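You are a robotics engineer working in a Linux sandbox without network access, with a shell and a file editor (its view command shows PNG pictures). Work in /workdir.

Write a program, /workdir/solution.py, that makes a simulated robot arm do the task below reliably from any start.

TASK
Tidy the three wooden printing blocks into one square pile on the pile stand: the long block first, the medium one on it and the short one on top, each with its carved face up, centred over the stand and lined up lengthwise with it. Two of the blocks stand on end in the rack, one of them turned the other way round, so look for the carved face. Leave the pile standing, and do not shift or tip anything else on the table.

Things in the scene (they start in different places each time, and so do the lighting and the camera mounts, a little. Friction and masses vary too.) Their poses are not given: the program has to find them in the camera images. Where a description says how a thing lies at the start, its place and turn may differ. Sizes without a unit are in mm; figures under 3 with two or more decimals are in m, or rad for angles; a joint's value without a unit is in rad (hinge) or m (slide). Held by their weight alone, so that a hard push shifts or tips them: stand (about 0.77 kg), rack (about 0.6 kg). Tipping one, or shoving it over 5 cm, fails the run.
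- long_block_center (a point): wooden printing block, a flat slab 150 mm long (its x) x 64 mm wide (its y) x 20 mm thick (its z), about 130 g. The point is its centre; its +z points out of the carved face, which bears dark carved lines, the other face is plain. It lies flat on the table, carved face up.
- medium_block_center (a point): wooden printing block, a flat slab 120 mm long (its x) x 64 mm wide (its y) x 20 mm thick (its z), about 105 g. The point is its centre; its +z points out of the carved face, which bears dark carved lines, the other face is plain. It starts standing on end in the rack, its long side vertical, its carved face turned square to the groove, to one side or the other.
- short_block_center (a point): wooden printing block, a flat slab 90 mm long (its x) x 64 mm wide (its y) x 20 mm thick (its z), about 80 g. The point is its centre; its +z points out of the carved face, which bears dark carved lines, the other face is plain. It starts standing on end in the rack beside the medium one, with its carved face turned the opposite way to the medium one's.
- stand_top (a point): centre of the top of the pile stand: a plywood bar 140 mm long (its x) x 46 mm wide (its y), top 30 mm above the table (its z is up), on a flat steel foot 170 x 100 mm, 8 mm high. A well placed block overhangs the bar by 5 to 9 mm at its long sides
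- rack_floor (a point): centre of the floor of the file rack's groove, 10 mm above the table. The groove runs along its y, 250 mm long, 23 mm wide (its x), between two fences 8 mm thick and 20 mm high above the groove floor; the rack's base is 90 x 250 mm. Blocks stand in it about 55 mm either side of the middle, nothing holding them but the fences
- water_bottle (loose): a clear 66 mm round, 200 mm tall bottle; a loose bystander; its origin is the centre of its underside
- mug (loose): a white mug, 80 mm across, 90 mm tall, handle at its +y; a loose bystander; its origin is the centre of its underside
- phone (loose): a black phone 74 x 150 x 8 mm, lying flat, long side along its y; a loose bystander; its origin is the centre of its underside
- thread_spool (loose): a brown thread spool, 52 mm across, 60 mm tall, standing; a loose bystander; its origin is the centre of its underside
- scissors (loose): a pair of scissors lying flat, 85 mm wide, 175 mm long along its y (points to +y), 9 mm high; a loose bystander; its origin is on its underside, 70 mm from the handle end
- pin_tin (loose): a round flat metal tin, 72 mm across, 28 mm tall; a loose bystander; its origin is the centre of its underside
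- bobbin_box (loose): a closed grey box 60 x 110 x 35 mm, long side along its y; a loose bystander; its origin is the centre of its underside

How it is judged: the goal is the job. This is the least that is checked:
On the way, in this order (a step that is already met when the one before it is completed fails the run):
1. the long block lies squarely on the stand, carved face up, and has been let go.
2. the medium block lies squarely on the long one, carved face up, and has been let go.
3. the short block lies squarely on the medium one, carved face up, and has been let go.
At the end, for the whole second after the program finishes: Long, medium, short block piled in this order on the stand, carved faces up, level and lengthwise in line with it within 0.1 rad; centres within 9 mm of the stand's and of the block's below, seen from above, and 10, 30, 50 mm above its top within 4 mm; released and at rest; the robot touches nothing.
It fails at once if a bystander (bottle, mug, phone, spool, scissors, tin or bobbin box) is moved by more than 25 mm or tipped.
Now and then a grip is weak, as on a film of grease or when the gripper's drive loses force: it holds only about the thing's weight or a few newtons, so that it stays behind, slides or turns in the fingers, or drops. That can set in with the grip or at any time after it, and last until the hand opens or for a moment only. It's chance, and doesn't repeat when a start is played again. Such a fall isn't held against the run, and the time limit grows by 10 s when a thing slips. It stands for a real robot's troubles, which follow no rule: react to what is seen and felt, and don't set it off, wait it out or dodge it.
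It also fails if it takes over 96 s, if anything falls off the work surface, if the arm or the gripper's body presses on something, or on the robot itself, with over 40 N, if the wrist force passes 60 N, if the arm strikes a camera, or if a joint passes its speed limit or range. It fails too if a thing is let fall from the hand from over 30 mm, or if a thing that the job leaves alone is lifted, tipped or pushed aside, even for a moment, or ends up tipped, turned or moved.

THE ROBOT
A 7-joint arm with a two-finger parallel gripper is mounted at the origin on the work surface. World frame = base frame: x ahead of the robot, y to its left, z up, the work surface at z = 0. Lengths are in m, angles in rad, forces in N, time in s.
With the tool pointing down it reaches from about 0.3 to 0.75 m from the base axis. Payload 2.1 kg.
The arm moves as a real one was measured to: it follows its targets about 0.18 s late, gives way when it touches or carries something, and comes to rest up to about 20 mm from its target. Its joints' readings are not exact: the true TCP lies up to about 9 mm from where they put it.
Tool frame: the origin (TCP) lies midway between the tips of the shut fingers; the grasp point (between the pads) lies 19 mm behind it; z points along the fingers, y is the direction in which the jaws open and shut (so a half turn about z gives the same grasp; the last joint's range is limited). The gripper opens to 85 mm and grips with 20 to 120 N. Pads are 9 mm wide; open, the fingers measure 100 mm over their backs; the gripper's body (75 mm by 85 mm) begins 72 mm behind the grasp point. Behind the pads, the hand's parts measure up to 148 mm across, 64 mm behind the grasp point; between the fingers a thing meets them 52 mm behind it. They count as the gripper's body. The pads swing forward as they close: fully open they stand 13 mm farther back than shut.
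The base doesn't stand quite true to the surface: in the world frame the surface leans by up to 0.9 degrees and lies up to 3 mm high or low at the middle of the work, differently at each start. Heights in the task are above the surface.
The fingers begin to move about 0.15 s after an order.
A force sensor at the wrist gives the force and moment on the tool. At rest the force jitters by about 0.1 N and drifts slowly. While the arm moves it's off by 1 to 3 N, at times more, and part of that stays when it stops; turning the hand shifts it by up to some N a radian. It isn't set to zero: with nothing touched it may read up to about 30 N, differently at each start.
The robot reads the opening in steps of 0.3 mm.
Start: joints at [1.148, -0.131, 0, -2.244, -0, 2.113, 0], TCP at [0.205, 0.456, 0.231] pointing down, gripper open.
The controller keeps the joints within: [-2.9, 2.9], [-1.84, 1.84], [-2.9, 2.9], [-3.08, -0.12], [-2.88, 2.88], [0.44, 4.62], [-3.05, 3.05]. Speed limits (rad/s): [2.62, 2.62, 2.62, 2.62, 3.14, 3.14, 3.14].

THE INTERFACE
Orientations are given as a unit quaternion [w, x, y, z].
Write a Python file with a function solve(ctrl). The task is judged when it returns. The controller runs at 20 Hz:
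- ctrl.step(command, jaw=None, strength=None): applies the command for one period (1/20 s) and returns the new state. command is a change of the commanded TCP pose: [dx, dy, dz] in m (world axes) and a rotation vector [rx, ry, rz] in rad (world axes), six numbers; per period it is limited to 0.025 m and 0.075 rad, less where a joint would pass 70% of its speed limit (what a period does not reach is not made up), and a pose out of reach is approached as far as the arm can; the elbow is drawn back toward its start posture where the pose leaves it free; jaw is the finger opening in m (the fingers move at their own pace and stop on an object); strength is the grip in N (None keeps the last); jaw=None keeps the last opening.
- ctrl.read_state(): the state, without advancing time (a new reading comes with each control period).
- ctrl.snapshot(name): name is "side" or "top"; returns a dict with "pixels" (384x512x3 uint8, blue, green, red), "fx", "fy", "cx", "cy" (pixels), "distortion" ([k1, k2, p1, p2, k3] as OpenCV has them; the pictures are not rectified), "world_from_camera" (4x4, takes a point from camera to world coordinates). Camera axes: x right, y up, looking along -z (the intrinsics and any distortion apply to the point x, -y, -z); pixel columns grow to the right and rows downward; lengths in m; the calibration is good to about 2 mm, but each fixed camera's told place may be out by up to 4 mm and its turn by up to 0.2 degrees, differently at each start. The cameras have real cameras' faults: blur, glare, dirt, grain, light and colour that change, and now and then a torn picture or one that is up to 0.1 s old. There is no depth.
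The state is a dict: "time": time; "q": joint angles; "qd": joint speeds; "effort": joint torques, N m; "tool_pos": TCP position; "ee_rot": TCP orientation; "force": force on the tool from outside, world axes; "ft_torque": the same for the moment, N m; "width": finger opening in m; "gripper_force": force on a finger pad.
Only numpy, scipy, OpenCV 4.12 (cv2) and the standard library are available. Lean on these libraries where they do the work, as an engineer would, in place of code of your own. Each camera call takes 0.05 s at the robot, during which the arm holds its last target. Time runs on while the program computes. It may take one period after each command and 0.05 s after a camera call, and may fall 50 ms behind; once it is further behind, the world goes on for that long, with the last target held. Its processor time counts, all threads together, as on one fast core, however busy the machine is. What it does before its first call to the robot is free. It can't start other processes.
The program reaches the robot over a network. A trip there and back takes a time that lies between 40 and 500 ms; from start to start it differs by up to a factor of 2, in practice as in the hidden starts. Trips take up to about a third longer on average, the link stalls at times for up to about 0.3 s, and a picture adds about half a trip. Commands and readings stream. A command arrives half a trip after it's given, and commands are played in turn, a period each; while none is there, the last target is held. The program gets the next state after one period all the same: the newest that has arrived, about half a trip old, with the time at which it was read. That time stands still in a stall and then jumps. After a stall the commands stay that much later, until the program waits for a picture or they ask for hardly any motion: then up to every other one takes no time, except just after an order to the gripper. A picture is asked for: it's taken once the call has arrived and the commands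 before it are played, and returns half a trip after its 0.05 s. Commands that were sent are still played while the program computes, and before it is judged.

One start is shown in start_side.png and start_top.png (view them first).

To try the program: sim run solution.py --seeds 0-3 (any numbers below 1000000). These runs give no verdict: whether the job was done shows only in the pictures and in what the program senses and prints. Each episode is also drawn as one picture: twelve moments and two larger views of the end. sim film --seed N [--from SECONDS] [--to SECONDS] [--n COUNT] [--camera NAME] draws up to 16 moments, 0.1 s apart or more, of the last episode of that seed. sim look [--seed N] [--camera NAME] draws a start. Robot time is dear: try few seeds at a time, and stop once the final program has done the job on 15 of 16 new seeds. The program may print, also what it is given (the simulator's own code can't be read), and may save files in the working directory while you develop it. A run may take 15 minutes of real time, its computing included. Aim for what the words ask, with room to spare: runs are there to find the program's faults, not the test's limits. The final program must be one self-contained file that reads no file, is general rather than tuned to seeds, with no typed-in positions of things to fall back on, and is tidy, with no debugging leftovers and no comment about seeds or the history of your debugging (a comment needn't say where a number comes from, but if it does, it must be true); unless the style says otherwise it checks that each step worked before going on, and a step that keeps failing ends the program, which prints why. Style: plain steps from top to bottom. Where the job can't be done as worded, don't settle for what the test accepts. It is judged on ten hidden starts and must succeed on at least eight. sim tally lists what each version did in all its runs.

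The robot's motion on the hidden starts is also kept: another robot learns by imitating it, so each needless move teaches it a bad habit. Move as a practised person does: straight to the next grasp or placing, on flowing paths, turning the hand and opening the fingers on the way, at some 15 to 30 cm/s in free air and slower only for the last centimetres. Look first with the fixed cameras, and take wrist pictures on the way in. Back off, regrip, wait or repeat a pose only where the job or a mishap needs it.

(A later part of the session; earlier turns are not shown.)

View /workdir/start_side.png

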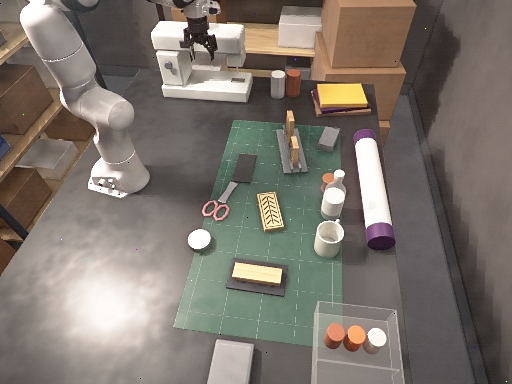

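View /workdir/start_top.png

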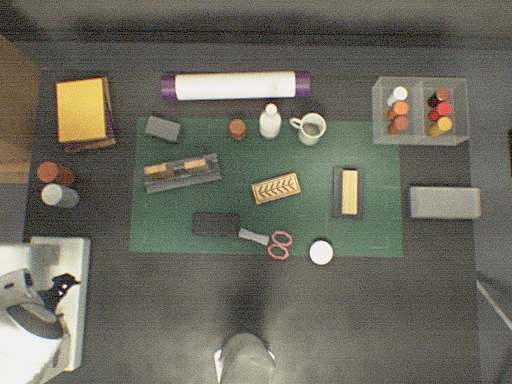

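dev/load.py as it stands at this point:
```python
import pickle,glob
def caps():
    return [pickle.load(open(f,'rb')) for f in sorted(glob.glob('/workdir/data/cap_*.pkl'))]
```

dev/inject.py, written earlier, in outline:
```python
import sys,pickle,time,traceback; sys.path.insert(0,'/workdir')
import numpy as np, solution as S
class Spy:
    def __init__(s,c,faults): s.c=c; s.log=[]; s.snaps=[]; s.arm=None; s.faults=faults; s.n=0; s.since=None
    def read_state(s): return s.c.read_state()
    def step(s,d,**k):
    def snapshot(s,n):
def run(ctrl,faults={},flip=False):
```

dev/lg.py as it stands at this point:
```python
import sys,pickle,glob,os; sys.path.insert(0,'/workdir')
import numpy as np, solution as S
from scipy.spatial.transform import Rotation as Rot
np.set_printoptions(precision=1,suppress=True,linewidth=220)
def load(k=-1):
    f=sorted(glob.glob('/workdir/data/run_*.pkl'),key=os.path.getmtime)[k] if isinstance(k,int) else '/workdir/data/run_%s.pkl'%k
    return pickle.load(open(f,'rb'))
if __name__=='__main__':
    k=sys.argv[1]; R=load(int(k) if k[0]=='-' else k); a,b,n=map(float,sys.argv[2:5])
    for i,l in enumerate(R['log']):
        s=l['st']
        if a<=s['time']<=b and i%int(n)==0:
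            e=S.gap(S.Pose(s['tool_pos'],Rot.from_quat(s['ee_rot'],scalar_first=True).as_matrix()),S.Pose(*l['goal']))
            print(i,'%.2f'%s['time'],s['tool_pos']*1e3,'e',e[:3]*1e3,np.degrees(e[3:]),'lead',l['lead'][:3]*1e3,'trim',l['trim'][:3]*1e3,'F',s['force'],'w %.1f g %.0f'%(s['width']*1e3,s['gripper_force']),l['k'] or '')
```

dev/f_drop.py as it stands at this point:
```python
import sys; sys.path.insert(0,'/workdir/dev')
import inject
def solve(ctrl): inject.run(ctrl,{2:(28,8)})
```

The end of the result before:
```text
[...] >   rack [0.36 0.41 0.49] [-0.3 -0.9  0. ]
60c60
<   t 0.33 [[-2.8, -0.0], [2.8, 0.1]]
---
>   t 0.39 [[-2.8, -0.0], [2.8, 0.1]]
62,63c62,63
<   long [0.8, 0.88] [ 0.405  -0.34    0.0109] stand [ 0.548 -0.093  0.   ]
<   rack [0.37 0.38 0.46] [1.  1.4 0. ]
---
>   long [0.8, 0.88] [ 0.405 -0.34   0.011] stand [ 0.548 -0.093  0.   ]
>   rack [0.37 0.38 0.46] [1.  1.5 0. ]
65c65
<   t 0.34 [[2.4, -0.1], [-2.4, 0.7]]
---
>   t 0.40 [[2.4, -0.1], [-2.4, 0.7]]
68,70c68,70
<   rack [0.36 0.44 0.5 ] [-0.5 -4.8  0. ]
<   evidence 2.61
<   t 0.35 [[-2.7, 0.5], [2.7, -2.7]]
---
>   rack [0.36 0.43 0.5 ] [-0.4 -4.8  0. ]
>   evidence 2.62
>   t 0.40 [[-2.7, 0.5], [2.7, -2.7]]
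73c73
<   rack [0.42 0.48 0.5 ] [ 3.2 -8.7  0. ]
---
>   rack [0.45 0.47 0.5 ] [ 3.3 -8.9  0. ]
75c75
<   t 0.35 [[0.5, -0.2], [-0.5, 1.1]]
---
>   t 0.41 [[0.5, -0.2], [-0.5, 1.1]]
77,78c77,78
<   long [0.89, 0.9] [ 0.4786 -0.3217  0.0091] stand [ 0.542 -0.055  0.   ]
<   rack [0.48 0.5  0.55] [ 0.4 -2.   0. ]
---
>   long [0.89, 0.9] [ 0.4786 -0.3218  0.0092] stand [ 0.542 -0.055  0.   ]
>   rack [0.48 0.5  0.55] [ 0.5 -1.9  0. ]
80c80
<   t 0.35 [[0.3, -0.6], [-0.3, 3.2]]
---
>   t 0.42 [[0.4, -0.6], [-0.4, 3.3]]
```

```bash
cd /workdir && cat > dev/surv3.py <<'E'
import sys,glob,os,time,pickle; sys.path.insert(0,'/workdir'); sys.path.insert(0,'/workdir/dev')
import numpy as np, solution as S, replay, cv2
from load import *
class Fake:
    def __init__(s,sn): s.d={n:[d for m,d in sn if m==n] for n in('top','side')}; s.i={'top':0,'side':0}
    def snapshot(s,n): s.i[n]+=1; return s.d[n][(s.i[n]-1)%len(s.d[n])]
def starts():
    for i,c in enumerate(caps()): yield 'c%d'%i,Fake(c['snaps'])
    for r in '2198900 2198958 2199130 2199196 2201493 2201516 2203819 2204111 2208564'.split():
        sn=replay.Replay(r).sn; yield r,Fake([(x[0],x[1]) for x in sn if x[2]==0])
if __name__=='__main__':
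  S.note=lambda *a:None
  fl=S.fit_level; fs=S.find_slot
  for k,f in starts():
    rec=[];sl=[]
    def g(v,p,b,r):
        x=fl(v,p,b,r); rec.append(x); return x
    def h(*a):
        x=fs(*a); sl.append(x); return x
    S.fit_level=g; S.find_slot=h
    c=S.Cameras(f); sc=S.Scene(c)
    a,b=rec[0].p+c.shifts[0],rec[1].p+c.shifts[1]
    # score along x for both views
    prof=[]
    for v in sc.views:
        pcs=S.visible_edges(v,sc.stand,S.STAND)
        prof.append([S.edge_score(v,S.moved(sc.stand,(x*1e-3,0,0)),pcs) for x in range(-6,7)])
    print(k,'top-side x %.1f'%((a-b)[0]*1e3),'yaw diff %.1f'%np.degrees(S.heading(rec[0].R[:,0])-S.heading(rec[1].R[:,0])),'argmax x all edges',[int(np.argmax(p))-6 for p in prof],'slots',[round(float(sl[i][0]+sl[i+1][0])/3,2) for i in range(0,12,2)],[int(np.linalg.norm(rec[i].p-rec[2].p)*1e3) for i in (4,6)])
E
OMP_NUM_THREADS=1 python3 dev/surv3.py
```

```text
c0 top-side x 0.1 yaw diff 0.2 argmax x all edges [0, -1] slots [0.33, 0.22, 0.31, 0.21, 0.2, 0.16] [0, 34]
c1 top-side x 0.9 yaw diff -0.2 argmax x all edges [0, -1] slots [0.31, 0.16, 0.18, 0.13, 0.25, 0.12] [41, 19]
c2 top-side x 1.8 yaw diff 1.1 argmax x all edges [2, -2] slots [0.23, 0.33, 0.23, 0.33, 0.2, 0.19] [8, 38]
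c3 top-side x 0.4 yaw diff -0.6 argmax x all edges [0, 0] slots [0.32, 0.18, 0.28, 0.16, 0.31, 0.18] [18, 9]
c4 top-side x -3.8 yaw diff -0.0 argmax x all edges [-4, 0] slots [0.31, 0.17, 0.29, 0.17, 0.29, 0.17] [9, 0]
c5 top-side x -0.7 yaw diff 0.9 argmax x all edges [-1, 0] slots [0.16, 0.27, 0.16, 0.26, 0.15, 0.25] [0, 0]
c6 top-side x -3.4 yaw diff 0.3 argmax x all edges [-3, -1] slots [0.31, 0.18, 0.2, 0.14, 0.26, 0.16] [36, 18]
c7 top-side x -2.4 yaw diff 0.6 argmax x all edges [-4, 0] slots [0.22, 0.26, 0.22, 0.25, 0.1, 0.1] [0, 236]
c8 top-side x -2.2 yaw diff 0.1 argmax x all edges [-2, -1] slots [0.33, 0.26, 0.33, 0.26, 0.31, 0.25] [0, 18]
c9 top-side x -3.2 yaw diff -0.1 argmax x all edges [-3, -1] slots [0.31, 0.18, 0.31, 0.18, 0.3, 0.17] [9, 0]
c10 top-side x -1.3 yaw diff -0.2 argmax x all edges [-1, 0] slots [0.25, 0.32, 0.25, 0.33, 0.25, 0.33] [0, 9]
c11 top-side x -1.5 yaw diff -0.1 argmax x all edges [-2, 0] slots [0.29, 0.16, 0.26, 0.15, 0.08, 0.08] [18, 344]
c12 top-side x -3.4 yaw diff -0.4 argmax x all edges [-4, 0] slots [0.19, 0.26, 0.14, 0.19, 0.17, 0.22] [35, 15]
c13 top-side x -3.9 yaw diff -0.5 argmax x all edges [-4, 0] slots [0.31, 0.16, 0.29, 0.16, 0.17, 0.12] [9, 22]
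c14 top-side x -1.9 yaw diff -0.3 argmax x all edges [-2, 0] slots [0.32, 0.16, 0.31, 0.16, 0.3, 0.15] [9, 7]
c15 top-side x -1.4 yaw diff 1.9 argmax x all edges [-3, -1] slots [0.19, 0.34, 0.17, 0.3, 0.18, 0.33] [0, 16]
2198900 top-side x 2.3 yaw diff 0.5 argmax x all edges [2, -1] slots [0.31, 0.26, 0.3, 0.26, 0.29, 0.26] [10, 0]
2198958 top-side x -2.5 yaw diff 0.8 argmax x all edges [-2, -1] slots [0.21, 0.29, 0.18, 0.25, 0.15, 0.22] [0, 16]
2199130 top-side x -0.1 yaw diff -0.2 argmax x all edges [-1, -1] slots [0.2, 0.33, 0.19, 0.31, 0.2, 0.31] [0, 0]
2199196 top-side x 1.5 yaw diff -0.1 argmax x all edges [2, 1] slots [0.34, 0.23, 0.29, 0.21, 0.34, 0.23] [16, 0]
2201493 top-side x 0.1 yaw diff 0.1 argmax x all edges [-1, -1] slots [0.3, 0.17, 0.21, 0.19, 0.18, 0.15] [48, 40]
2201516 top-side x -1.2 yaw diff -0.4 argmax x all edges [-1, 0] slots [0.3, 0.19, 0.29, 0.19, 0.23, 0.18] [14, 15]
2203819 top-side x -0.4 yaw diff 0.5 argmax x all edges [-1, 0] slots [0.17, 0.3, 0.16, 0.27, 0.17, 0.3] [0, 8]
2204111 top-side x 0.2 yaw diff 0.2 argmax x all edges [0, 0] slots [0.35, 0.19, 0.09, 0.1, 0.23, 0.16] [294, 33]
2208564 top-side x 1.2 yaw diff -0.3 argmax x all edges [1, -1] slots [0.31, 0.16, 0.26, 0.15, 0.24, 0.14] [16, 22]
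```

```bash
cd /workdir && mk(){ printf "import sys; sys.path.insert(0,'/workdir/dev')\nimport inject\ndef solve(ctrl): inject.run(ctrl,$2)\n" > dev/$1.py; }
mk f_drop "{2:(34,8)}"; mk f_pivot "{2:(40,2),3:(22,2)}"
sim run dev/f_drop.py --seeds 25; sim run dev/f_pivot.py --seeds 26
```

```text
seed 25: ran (40.72 s, 2.27 s of it while the program computed)
  peaks (forces smoothed over 0.04 s; joint_speed as a share of its limit): {'wrist_N': 14.66, 'joint_speed': 0.47}
  printed:
      long [0.89, 0.91] [ 0.399  -0.3737  0.0119] stand [ 0.57  -0.176  0.   ]
      rack [0.38 0.46 0.51] [ 4.6 -0.8  0. ]
      evidence 0.29
    long 0.0
      table touch 5.5 [-0.0003  0.0015  0.0055 -0.0046  0.003   0.0008]
      grip 60.9 77 [ 0.0009  0.0008  0.      0.0002 -0.0004  0.0013]
      sight long [(0.0, [0.0, 0.0], 0.0), (0.81, [-1.5, -3.0], -1.0)]
      hover miss [-1.6 -2.5  0.4]
      seat [-0.0007 -0.0015 -0.0006  0.002   0.0015 -0.0018]
      sight long [(0.0, [0.0, 0.0], 0.0), (0.84, [0.0, 1.9], -1.0)]
    medium 10.4
      grip 62.6 76 [-0.0007 -0.0004 -0.0011  0.002   0.0013 -0.0035]
      INJECT 13.5
    medium block: the block slipped out of the fingers 16.6
      anywhere [(0.63, [0.49, -0.06, 0.011], [-0.01, 0.07, 1.0]), (0.62, [0.49, -0.06, 0.011], [-0.0, 0.08, 1.0]), (0.27, [0.467, -0.159, 0.064], [1.0, 0.0, 0.0]), (0.36, [0.562, 0.153, 0.069], [1.0, 0.0, 0.0])]
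      sight medium [(0.87, [-0.9, 0.1], -0.2), (0.78, [2.0, 0.6], -0.8)]
      found [ 0.49  -0.06   0.011] [-0.01  0.07  1.  ]
      sight long [(0.86, [2.1, 1.4], 0.5), (0.87, [0.1, -0.1], -0.0)]
      found [ 0.568 -0.178  0.04 ] [0. 0. 1.]
    medium 22.1
      table touch 1.7 [-0.0011 -0.0015  0.0017 -0.0042  0.0023 -0.003 ]
      grip 60.9 77 [ 0.0006 -0.0013 -0.0016  0.0004 -0.0019 -0.0046]
      sight medium [(0.0, [0.0, 0.0], 0.0), (0.69, [2.3, -0.5], -0.9)]
      hover miss [ 2.2 -0.2 -0.2]
      seat [-0.0009 -0.0007  0.0024  0.0019 -0.0002  0.0006]
      sight medium [(0.0, [0.0, 0.0], 0.0), (0.8, [1.6, 1.5], -0.2)]
    short 28.6
      grip 59.9 76 [ 0.0009 -0.0001 -0.0016  0.0003  0.0045 -0.0017]
      sight short [(0.0, [0.0, 0.0], 0.0), (0.88, [-9.3, -1.5], -0.4)]
      hover miss [-9.5 -0.6 -1.1]
      seat [-0.001  -0.0004  0.0017 -0.0042 -0.0008  0.0026]
      sight short [(0.0, [0.0, 0.0], 0.0), (0.83, [1.3, 0.0], -0.5)]
    The pile stands.
    /workdir/data/run_2209841.pkl
seed 25 drawn, picture: /workdir/pics/film_35_25.png
1 run
seed 26: ran (56.23 s, 5.58 s of it while the program computed)
  peaks (forces smoothed over 0.04 s; joint_speed as a share of its limit): {'wrist_N': 12.9, 'joint_speed': 0.5}
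  printed:
      long [0.86, 0.84] [ 0.5186 -0.3344  0.0104] stand [ 0.544 -0.083  0.   ]
      rack [0.37 0.43 0.48] [-2.1 -1.6  0. ]
      evidence 2.54
    long 0.0
      table touch 3.5 [ 0.0006  0.0027  0.0035 -0.0025  0.      0.0056]
      grip 60.9 78 [ 0.002   0.0025  0.0008  0.001  -0.0003  0.0018]
      sight long [(0.0, [0.0, 0.0], 0.0), (0.78, [2.5, -2.4], 0.3)]
      hover miss [ 2.5 -2.   0.4]
      seat [ 0.0007  0.0005 -0.0016  0.0004 -0.0028  0.0019]
      sight long [(0.0, [0.0, 0.0], 0.0), (0.72, [0.5, -1.0], 0.2)]
    medium 10.8
      grip 62.6 76 [-0.0008 -0.0004 -0.0018  0.0018  0.0022 -0.0026]
      INJECT 14.350000000000001
    medium block: the block slipped out of the fingers 17.7
      anywhere [(0.51, [0.509, 0.008, 0.012], [-0.01, -0.01, 1.0]), (0.32, [0.473, -0.082, 0.055], [1.0, 0.0, 0.0]), (0.27, [0.574, -0.08, 0.062], [1.0, 0.0, 0.0]), (0.26, [0.502, 0.248, 0.07], [1.0, 0.0, 0.0])]
      sight medium [(0.86, [-1.9, -0.1], -0.8), (0.77, [-0.4, 2.1], -0.6)]
      found [0.509 0.008 0.012] [-0.01 -0.01  1.  ]
      sight long [(0.85, [1.8, 0.2], -0.3), (0.81, [0.3, 0.1], 0.0)]
      found [ 0.545 -0.084  0.04 ] [0. 0. 1.]
    medium 24.0
      table touch 5.8 [-0.0001 -0.0013  0.0058 -0.0048 -0.001  -0.0027]
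      grip 60.2 77 [ 0.0012 -0.0013 -0.0006 -0.0011 -0.0027 -0.0045]
      INJECT 22.6
    medium block: the block slipped out of the fingers 28.9
      sight medium [(0.35, [-1.6, 5.1], -15.9), (0.33, [-6.5, 9.1], 6.5)]
      sight medium [(0.18, [-11.1, 11.6], 6.7), (0.45, [-6.1, 10.5], 5.5)]
      anywhere [(0.25, [0.597, -0.08, 0.064], [1.0, 0.0, 0.0])]
    medium block: it is nowhere to be seen in a pose that it can be gripped in 33.6
      sight medium [(0.18, [-11.8, 11.5], 6.8), (0.45, [-6.1, 10.4], 5.5)]
      sight medium [(0.19, [-14.1, 11.2], 6.8), (0.45, [-6.1, 10.5], 5.5)]
      anywhere [(0.26, [0.597, -0.08, 0.065], [1.0, 0.0, 0.0])]
    medium block: it is nowhere to be seen in a pose that it can be gripped in 35.7
      sight medium [(0.18, [-8.4, 11.9], 6.6), (0.45, [-6.1, 10.5], 5.5)]
      sight medium [(0.18, [-12.5, 11.4], 6.7), (0.45, [-6.1, 10.4], 5.5)]
      anywhere [(0.45, [0.518, -0.066, 0.057], [0.0, 0.05, 1.0]), (0.26, [0.597, -0.08, 0.065], [1.0, 0.0, 0.0])]
      sight medium [(0.88, [2.4, -1.5], -0.6), (0.78, [0.2, 0.6], -0.2)]
      found [ 0.518 -0.066  0.057] [0.   0.05 1.  ]
    medium 37.7
      grip 60.5 79 [-0.      0.0005  0.0011 -0.0065  0.0008  0.0023]
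      sight medium [(0.0, [0.0, 0.0], 0.0), (0.56, [1.9, 2.4], -0.9)]
      hover miss [2.  1.2 1. ]
      seat [-0.0032 -0.0024 -0.0013  0.0008  0.0014 -0.0051]
      sight medium [(0.0, [0.0, 0.0], 0.0), (0.74, [-2.8, -5.0], -1.3)]
    short 44.6
      grip 59.9 72 [ 0.0007  0.0001 -0.0005 -0.0049  0.0053  0.0037]
      sight short [(0.0, [0.0, 0.0], 0.0), (0.78, [-12.4, -4.1], 0.1)]
      hover miss [-12.6  -1.1  -3.3]
      seat [-0.0002 -0.0006  0.0007 -0.0011 -0.0011  0.0017]
      sight short [(0.0, [0.0, 0.0], 0.0), (0.81, [-0.8, -1.8], 0.4)]
    The pile stands.
    /workdir/data/run_2210330.pkl
seed 26 drawn, picture: /workdir/pics/film_36_26.png
1 run
```

View /workdir/pics/film_36_26.png

```bash
cd /workdir && cat dev/sn.py; python3 dev/sn.py 2210330 29 36; ls -t pics | head -2; python3 dev/lg.py 2210330 39 45 4
```

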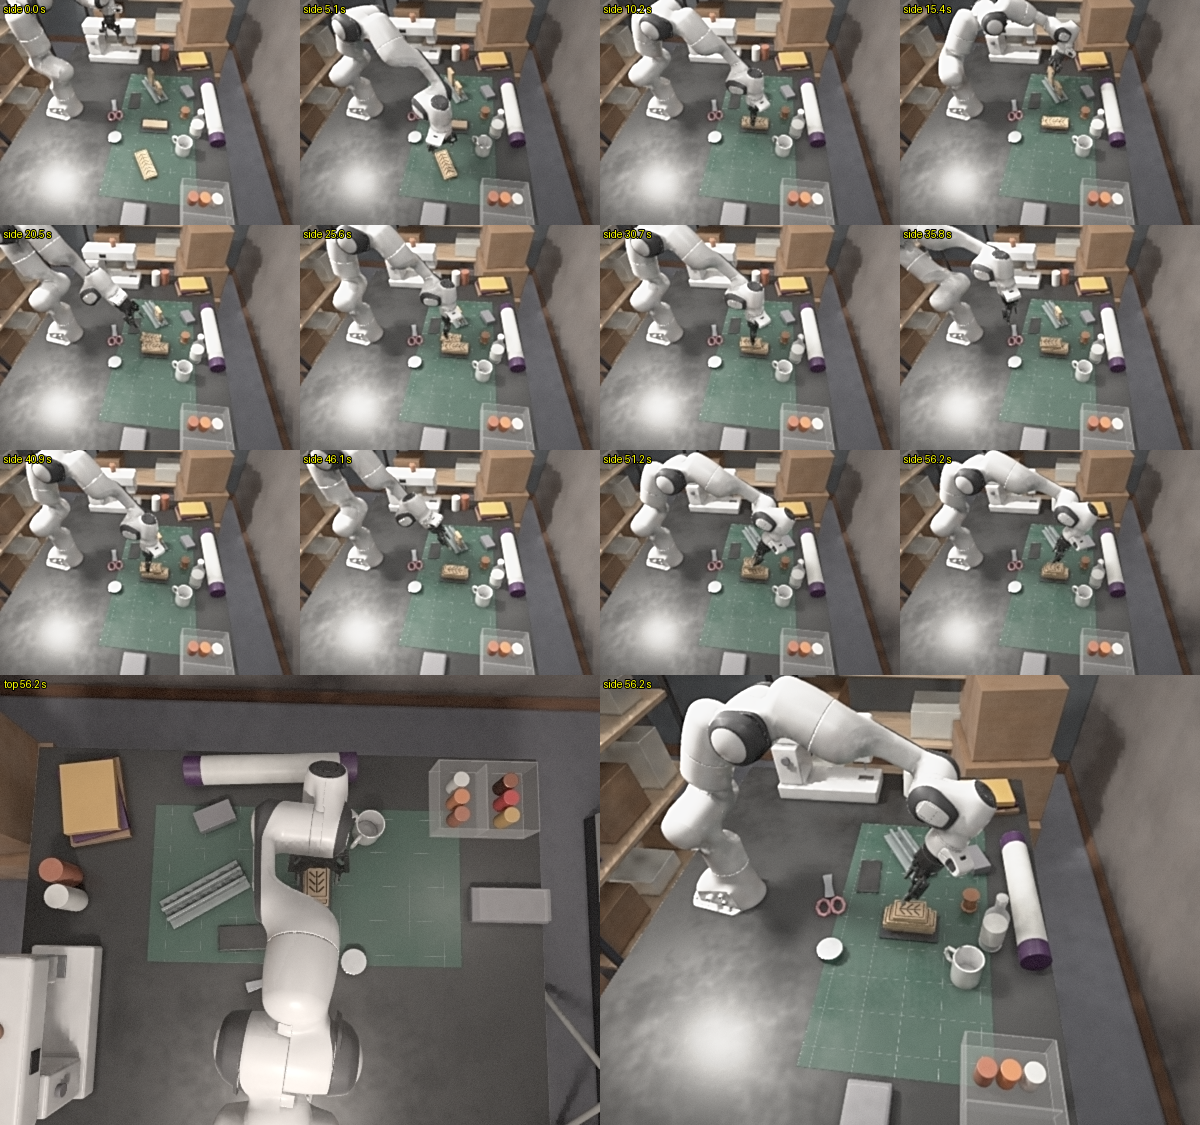

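```text
from lg import *; import cv2
R=load(sys.argv[1]); t0,t1=map(float,sys.argv[2:4]); ims=[]
for n,d,i,s in R['snaps']:
    if t0<=s['time']<=t1 and (len(sys.argv)<5 or n==sys.argv[4]):
        v=S.View([d],np.zeros(3)); c=v.project(s['tool_pos']).astype(int); im=np.pad(d['pixels'],((70,70),(70,70),(0,0)))[c[1]:c[1]+140,c[0]:c[0]+140]
        im=cv2.resize(im,None,fx=3.4,fy=3.4,interpolation=cv2.INTER_CUBIC); cv2.putText(im,'%.1f'%s['time'],(5,20),0,.7,(0,255,255),2); ims.append(im)
ims=ims[:12]; ims+=[ims[0]*0]*(-len(ims)%4); cv2.imwrite('/workdir/pics/z%s.png'%sys.argv[1],np.vstack([np.hstack(ims[i:i+4]) for i in range(0,len(ims),4)]))
z2210330.png
film_36_26.png
540 39.08 [324.  -50.1 205. ] e [-10.1   1.9   1. ] [ 0.4  0.3 -0.6] lead [0. 0. 0.] trim [ 0.8 -1.4 -0.6] F [ 3.1 -1.8 -2.8] w 85.2 g 0 
544 39.32 [331.3 -51.3 203.1] e [-34.6   3.6  15.3] [-0.2 -0.1 -2.3] lead [0. 0. 0.] trim [ 1.3 -1.6  0.2] F [ 1.9 -1.7 -2.6] w 85.2 g 0 
548 39.52 [363.5 -56.9 190.7] e [-47.8   1.6  30.4] [-1.2 -0.3 -3.2] lead [0. 0. 0.] trim [ 1.3 -1.6  0.3] F [ 1.4 -2.2 -2.8] w 85.2 g 0 
552 39.72 [409.8 -61.  164.3] e [-49.3   1.1  32.3] [-1.6 -0.2 -3. ] lead [0. 0. 0.] trim [ 1.3 -1.4  0.2] F [ 1.8 -1.9 -2.7] w 85.2 g 0 
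556 39.92 [459.5 -64.2 133.6] e [-41.8   1.2  22.7] [-1.3 -0.1 -2.2] lead [0. 0. 0.] trim [ 1.2 -1.3  0.1] F [ 3.6 -1.1 -3.2] w 85.2 g 0 
560 40.12 [499.8 -67.1 110.5] e [-17.1  -0.6  22.5] [-0.7  0.1 -0.9] lead [0. 0. 0.] trim [ 1.2 -1.2  0. ] F [ 4.1 -1.5 -2.9] w 85.2 g 0 
564 40.32 [514.4 -68.7  88.4] e [-3.4 -2.1 21.8] [-0.4  0.2 -0.3] lead [0. 0. 0.] trim [ 1.4 -1.   0.1] F [ 3.9 -1.8 -2.5] w 85.2 g 0 
568 40.52 [517.1 -69.9  67.2] e [-0.6 -3.3 12.1] [-0.5  0.1 -0.2] lead [0. 0. 0.] trim [ 1.6 -0.5  0.2] F [ 3.2 -1.4 -3.5] w 85.2 g 0 
572 40.72 [516.7 -70.1  54.7] e [-1.1 -3.5  3. ] [-0.5  0.2 -0.2] lead [0. 0. 0.] trim [1.7 0.4 0.2] F [ 2.7 -2.  -3. ] w 85.2 g 0 
576 40.92 [516.2 -68.9  50.6] e [-1.5 -2.3 -1. ] [-0.4  0.3 -0.1] lead [0. 0. 0.] trim [2.  1.4 0.2] F [ 2.9 -2.  -3. ] w 85.2 g 0 
580 41.12 [516.3 -67.6  50.5] e [-1.5 -0.9 -1.1] [-0.4  0.3 -0. ] lead [0. 0. 0.] trim [2.4 2.  0.4] F [ 2.8 -1.8 -2.9] w 85.2 g 0 
584 41.33 [516.4 -66.5  50.5] e [-1.3  0.1 -1.1] [-0.4  0.3  0.1] lead [0. 0. 0.] trim [2.5 2.  0.5] F [ 2.9 -1.6 -2.9] w 85.2 g 0 
588 41.52 [516.6 -66.1  50.5] e [-1.2  0.5 -1.1] [-0.3  0.3  0.1] lead [0. 0. 0.] trim [2.5 2.  0.5] F [2.  0.1 6.1] w 64.3 g 6 
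592 41.73 [517.2 -65.8  51.9] e [-1.2  1.2 -0.8] [-0.3  0.1  0.2] lead [0. 0. 0.] trim [2.5 2.  0.4] F [ 2.5 -1.4  0.2] w 60.5 g 79 
596 41.92 [517.8 -65.9  52.3] e [ -7.2   5.5 -11.3] [0.4 0.1 0.7] lead [0. 0. 0.] trim [2.6 1.9 0.4] F [ 2.3 -1.5 -5. ] w 60.5 g 79 
600 42.12 [528.6 -67.7  64.1] e [ -9.   12.2 -20.4] [ 1.6 -0.3  1.1] lead [0. 0. 0.] trim [2.4 1.5 0.4] F [ 2.7 -1.5 -4.7] w 60.5 g 79 
604 42.33 [541.  -73.3  85.1] e [-2.9 11.  -9.8] [ 1.1 -0.1  0.9] lead [0. 0. 0.] trim [1.7 0.6 0.3] F [ 3.5 -2.2 -3.1] w 60.5 g 78 
608 42.52 [546.2 -78.7  96.1] e [1.9 5.8 0.5] [0.4 0.1 0.5] lead [0. 0. 0.] trim [ 1.  -1.   0.1] F [ 3.  -1.7 -3.5] w 60.5 g 78 
612 42.72 [546.9 -81.3  97.6] e [2.6 3.3 2. ] [ 0.3 -0.1  0.3] lead [0. 0. 0.] trim [ 0.2 -2.7 -0.3] F [ 2.7 -1.6 -3.9] w 60.5 g 78 
616 43.27 [546.6 -84.1  97.8] e [2.4 0.6 3.7] [ 0.2 -0.1  0.1] lead [0. 0. 0.] trim [-0.5 -3.2 -0.9] F [ 2.8 -1.8 -3.8] w 60.5 g 79 
620 43.48 [546.  -84.3  97. ] e [ 3.1  1.1 17.3] [ 0.2 -0.   0.1] lead [0. 0. 0.] trim [-1.2 -3.2 -1.6] F [ 3.6 -1.8 -3.2] w 60.5 g 79 
624 43.67 [541.4 -85.4  79.2] e [-1.   0.4 15.9] [ 0.2  0.1 -0.1] lead [0. 0. 0.] trim [-1.4 -3.2 -1.7] F [ 2.8 -1.6 -4.4] w 60.5 g 78 
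628 43.88 [539.6 -87.5  60. ] e [-2.8 -1.7  4.7] [ 0.1  0.  -0.3] lead [0. 0. 0.] trim [-0.9 -3.1 -1.7] F [ 3.4 -2.2 -4. ] w 60.5 g 78 
632 44.08 [539.2 -88.2  53.3] e [-3.2 -2.4  4.9] [ 0.   0.1 -0.3] lead [0. 0. 0.] trim [-0.  -2.5 -1.7] F [ 2.2 -2.3  0.6] w 60.5 g 79 
636 44.28 [539.8 -88.2  53.4] e [0.6 0.1 0.1] [ 0.  -0.  -0.3] lead [0. 0. 0.] trim [ 0.2 -2.3 -1.7] F [ 1.8 -1.5  1.5] w 60.5 g 79 
640 44.90 [538.6 -89.4  52.4] e [-0.6 -1.1 -4.4] [ 0.1  0.1 -0.4] lead [0. 0. 0.] trim [ 0.3 -2.1 -1.5] F [ 2.9 -1.6 -2.9] w 85.2 g 0
```

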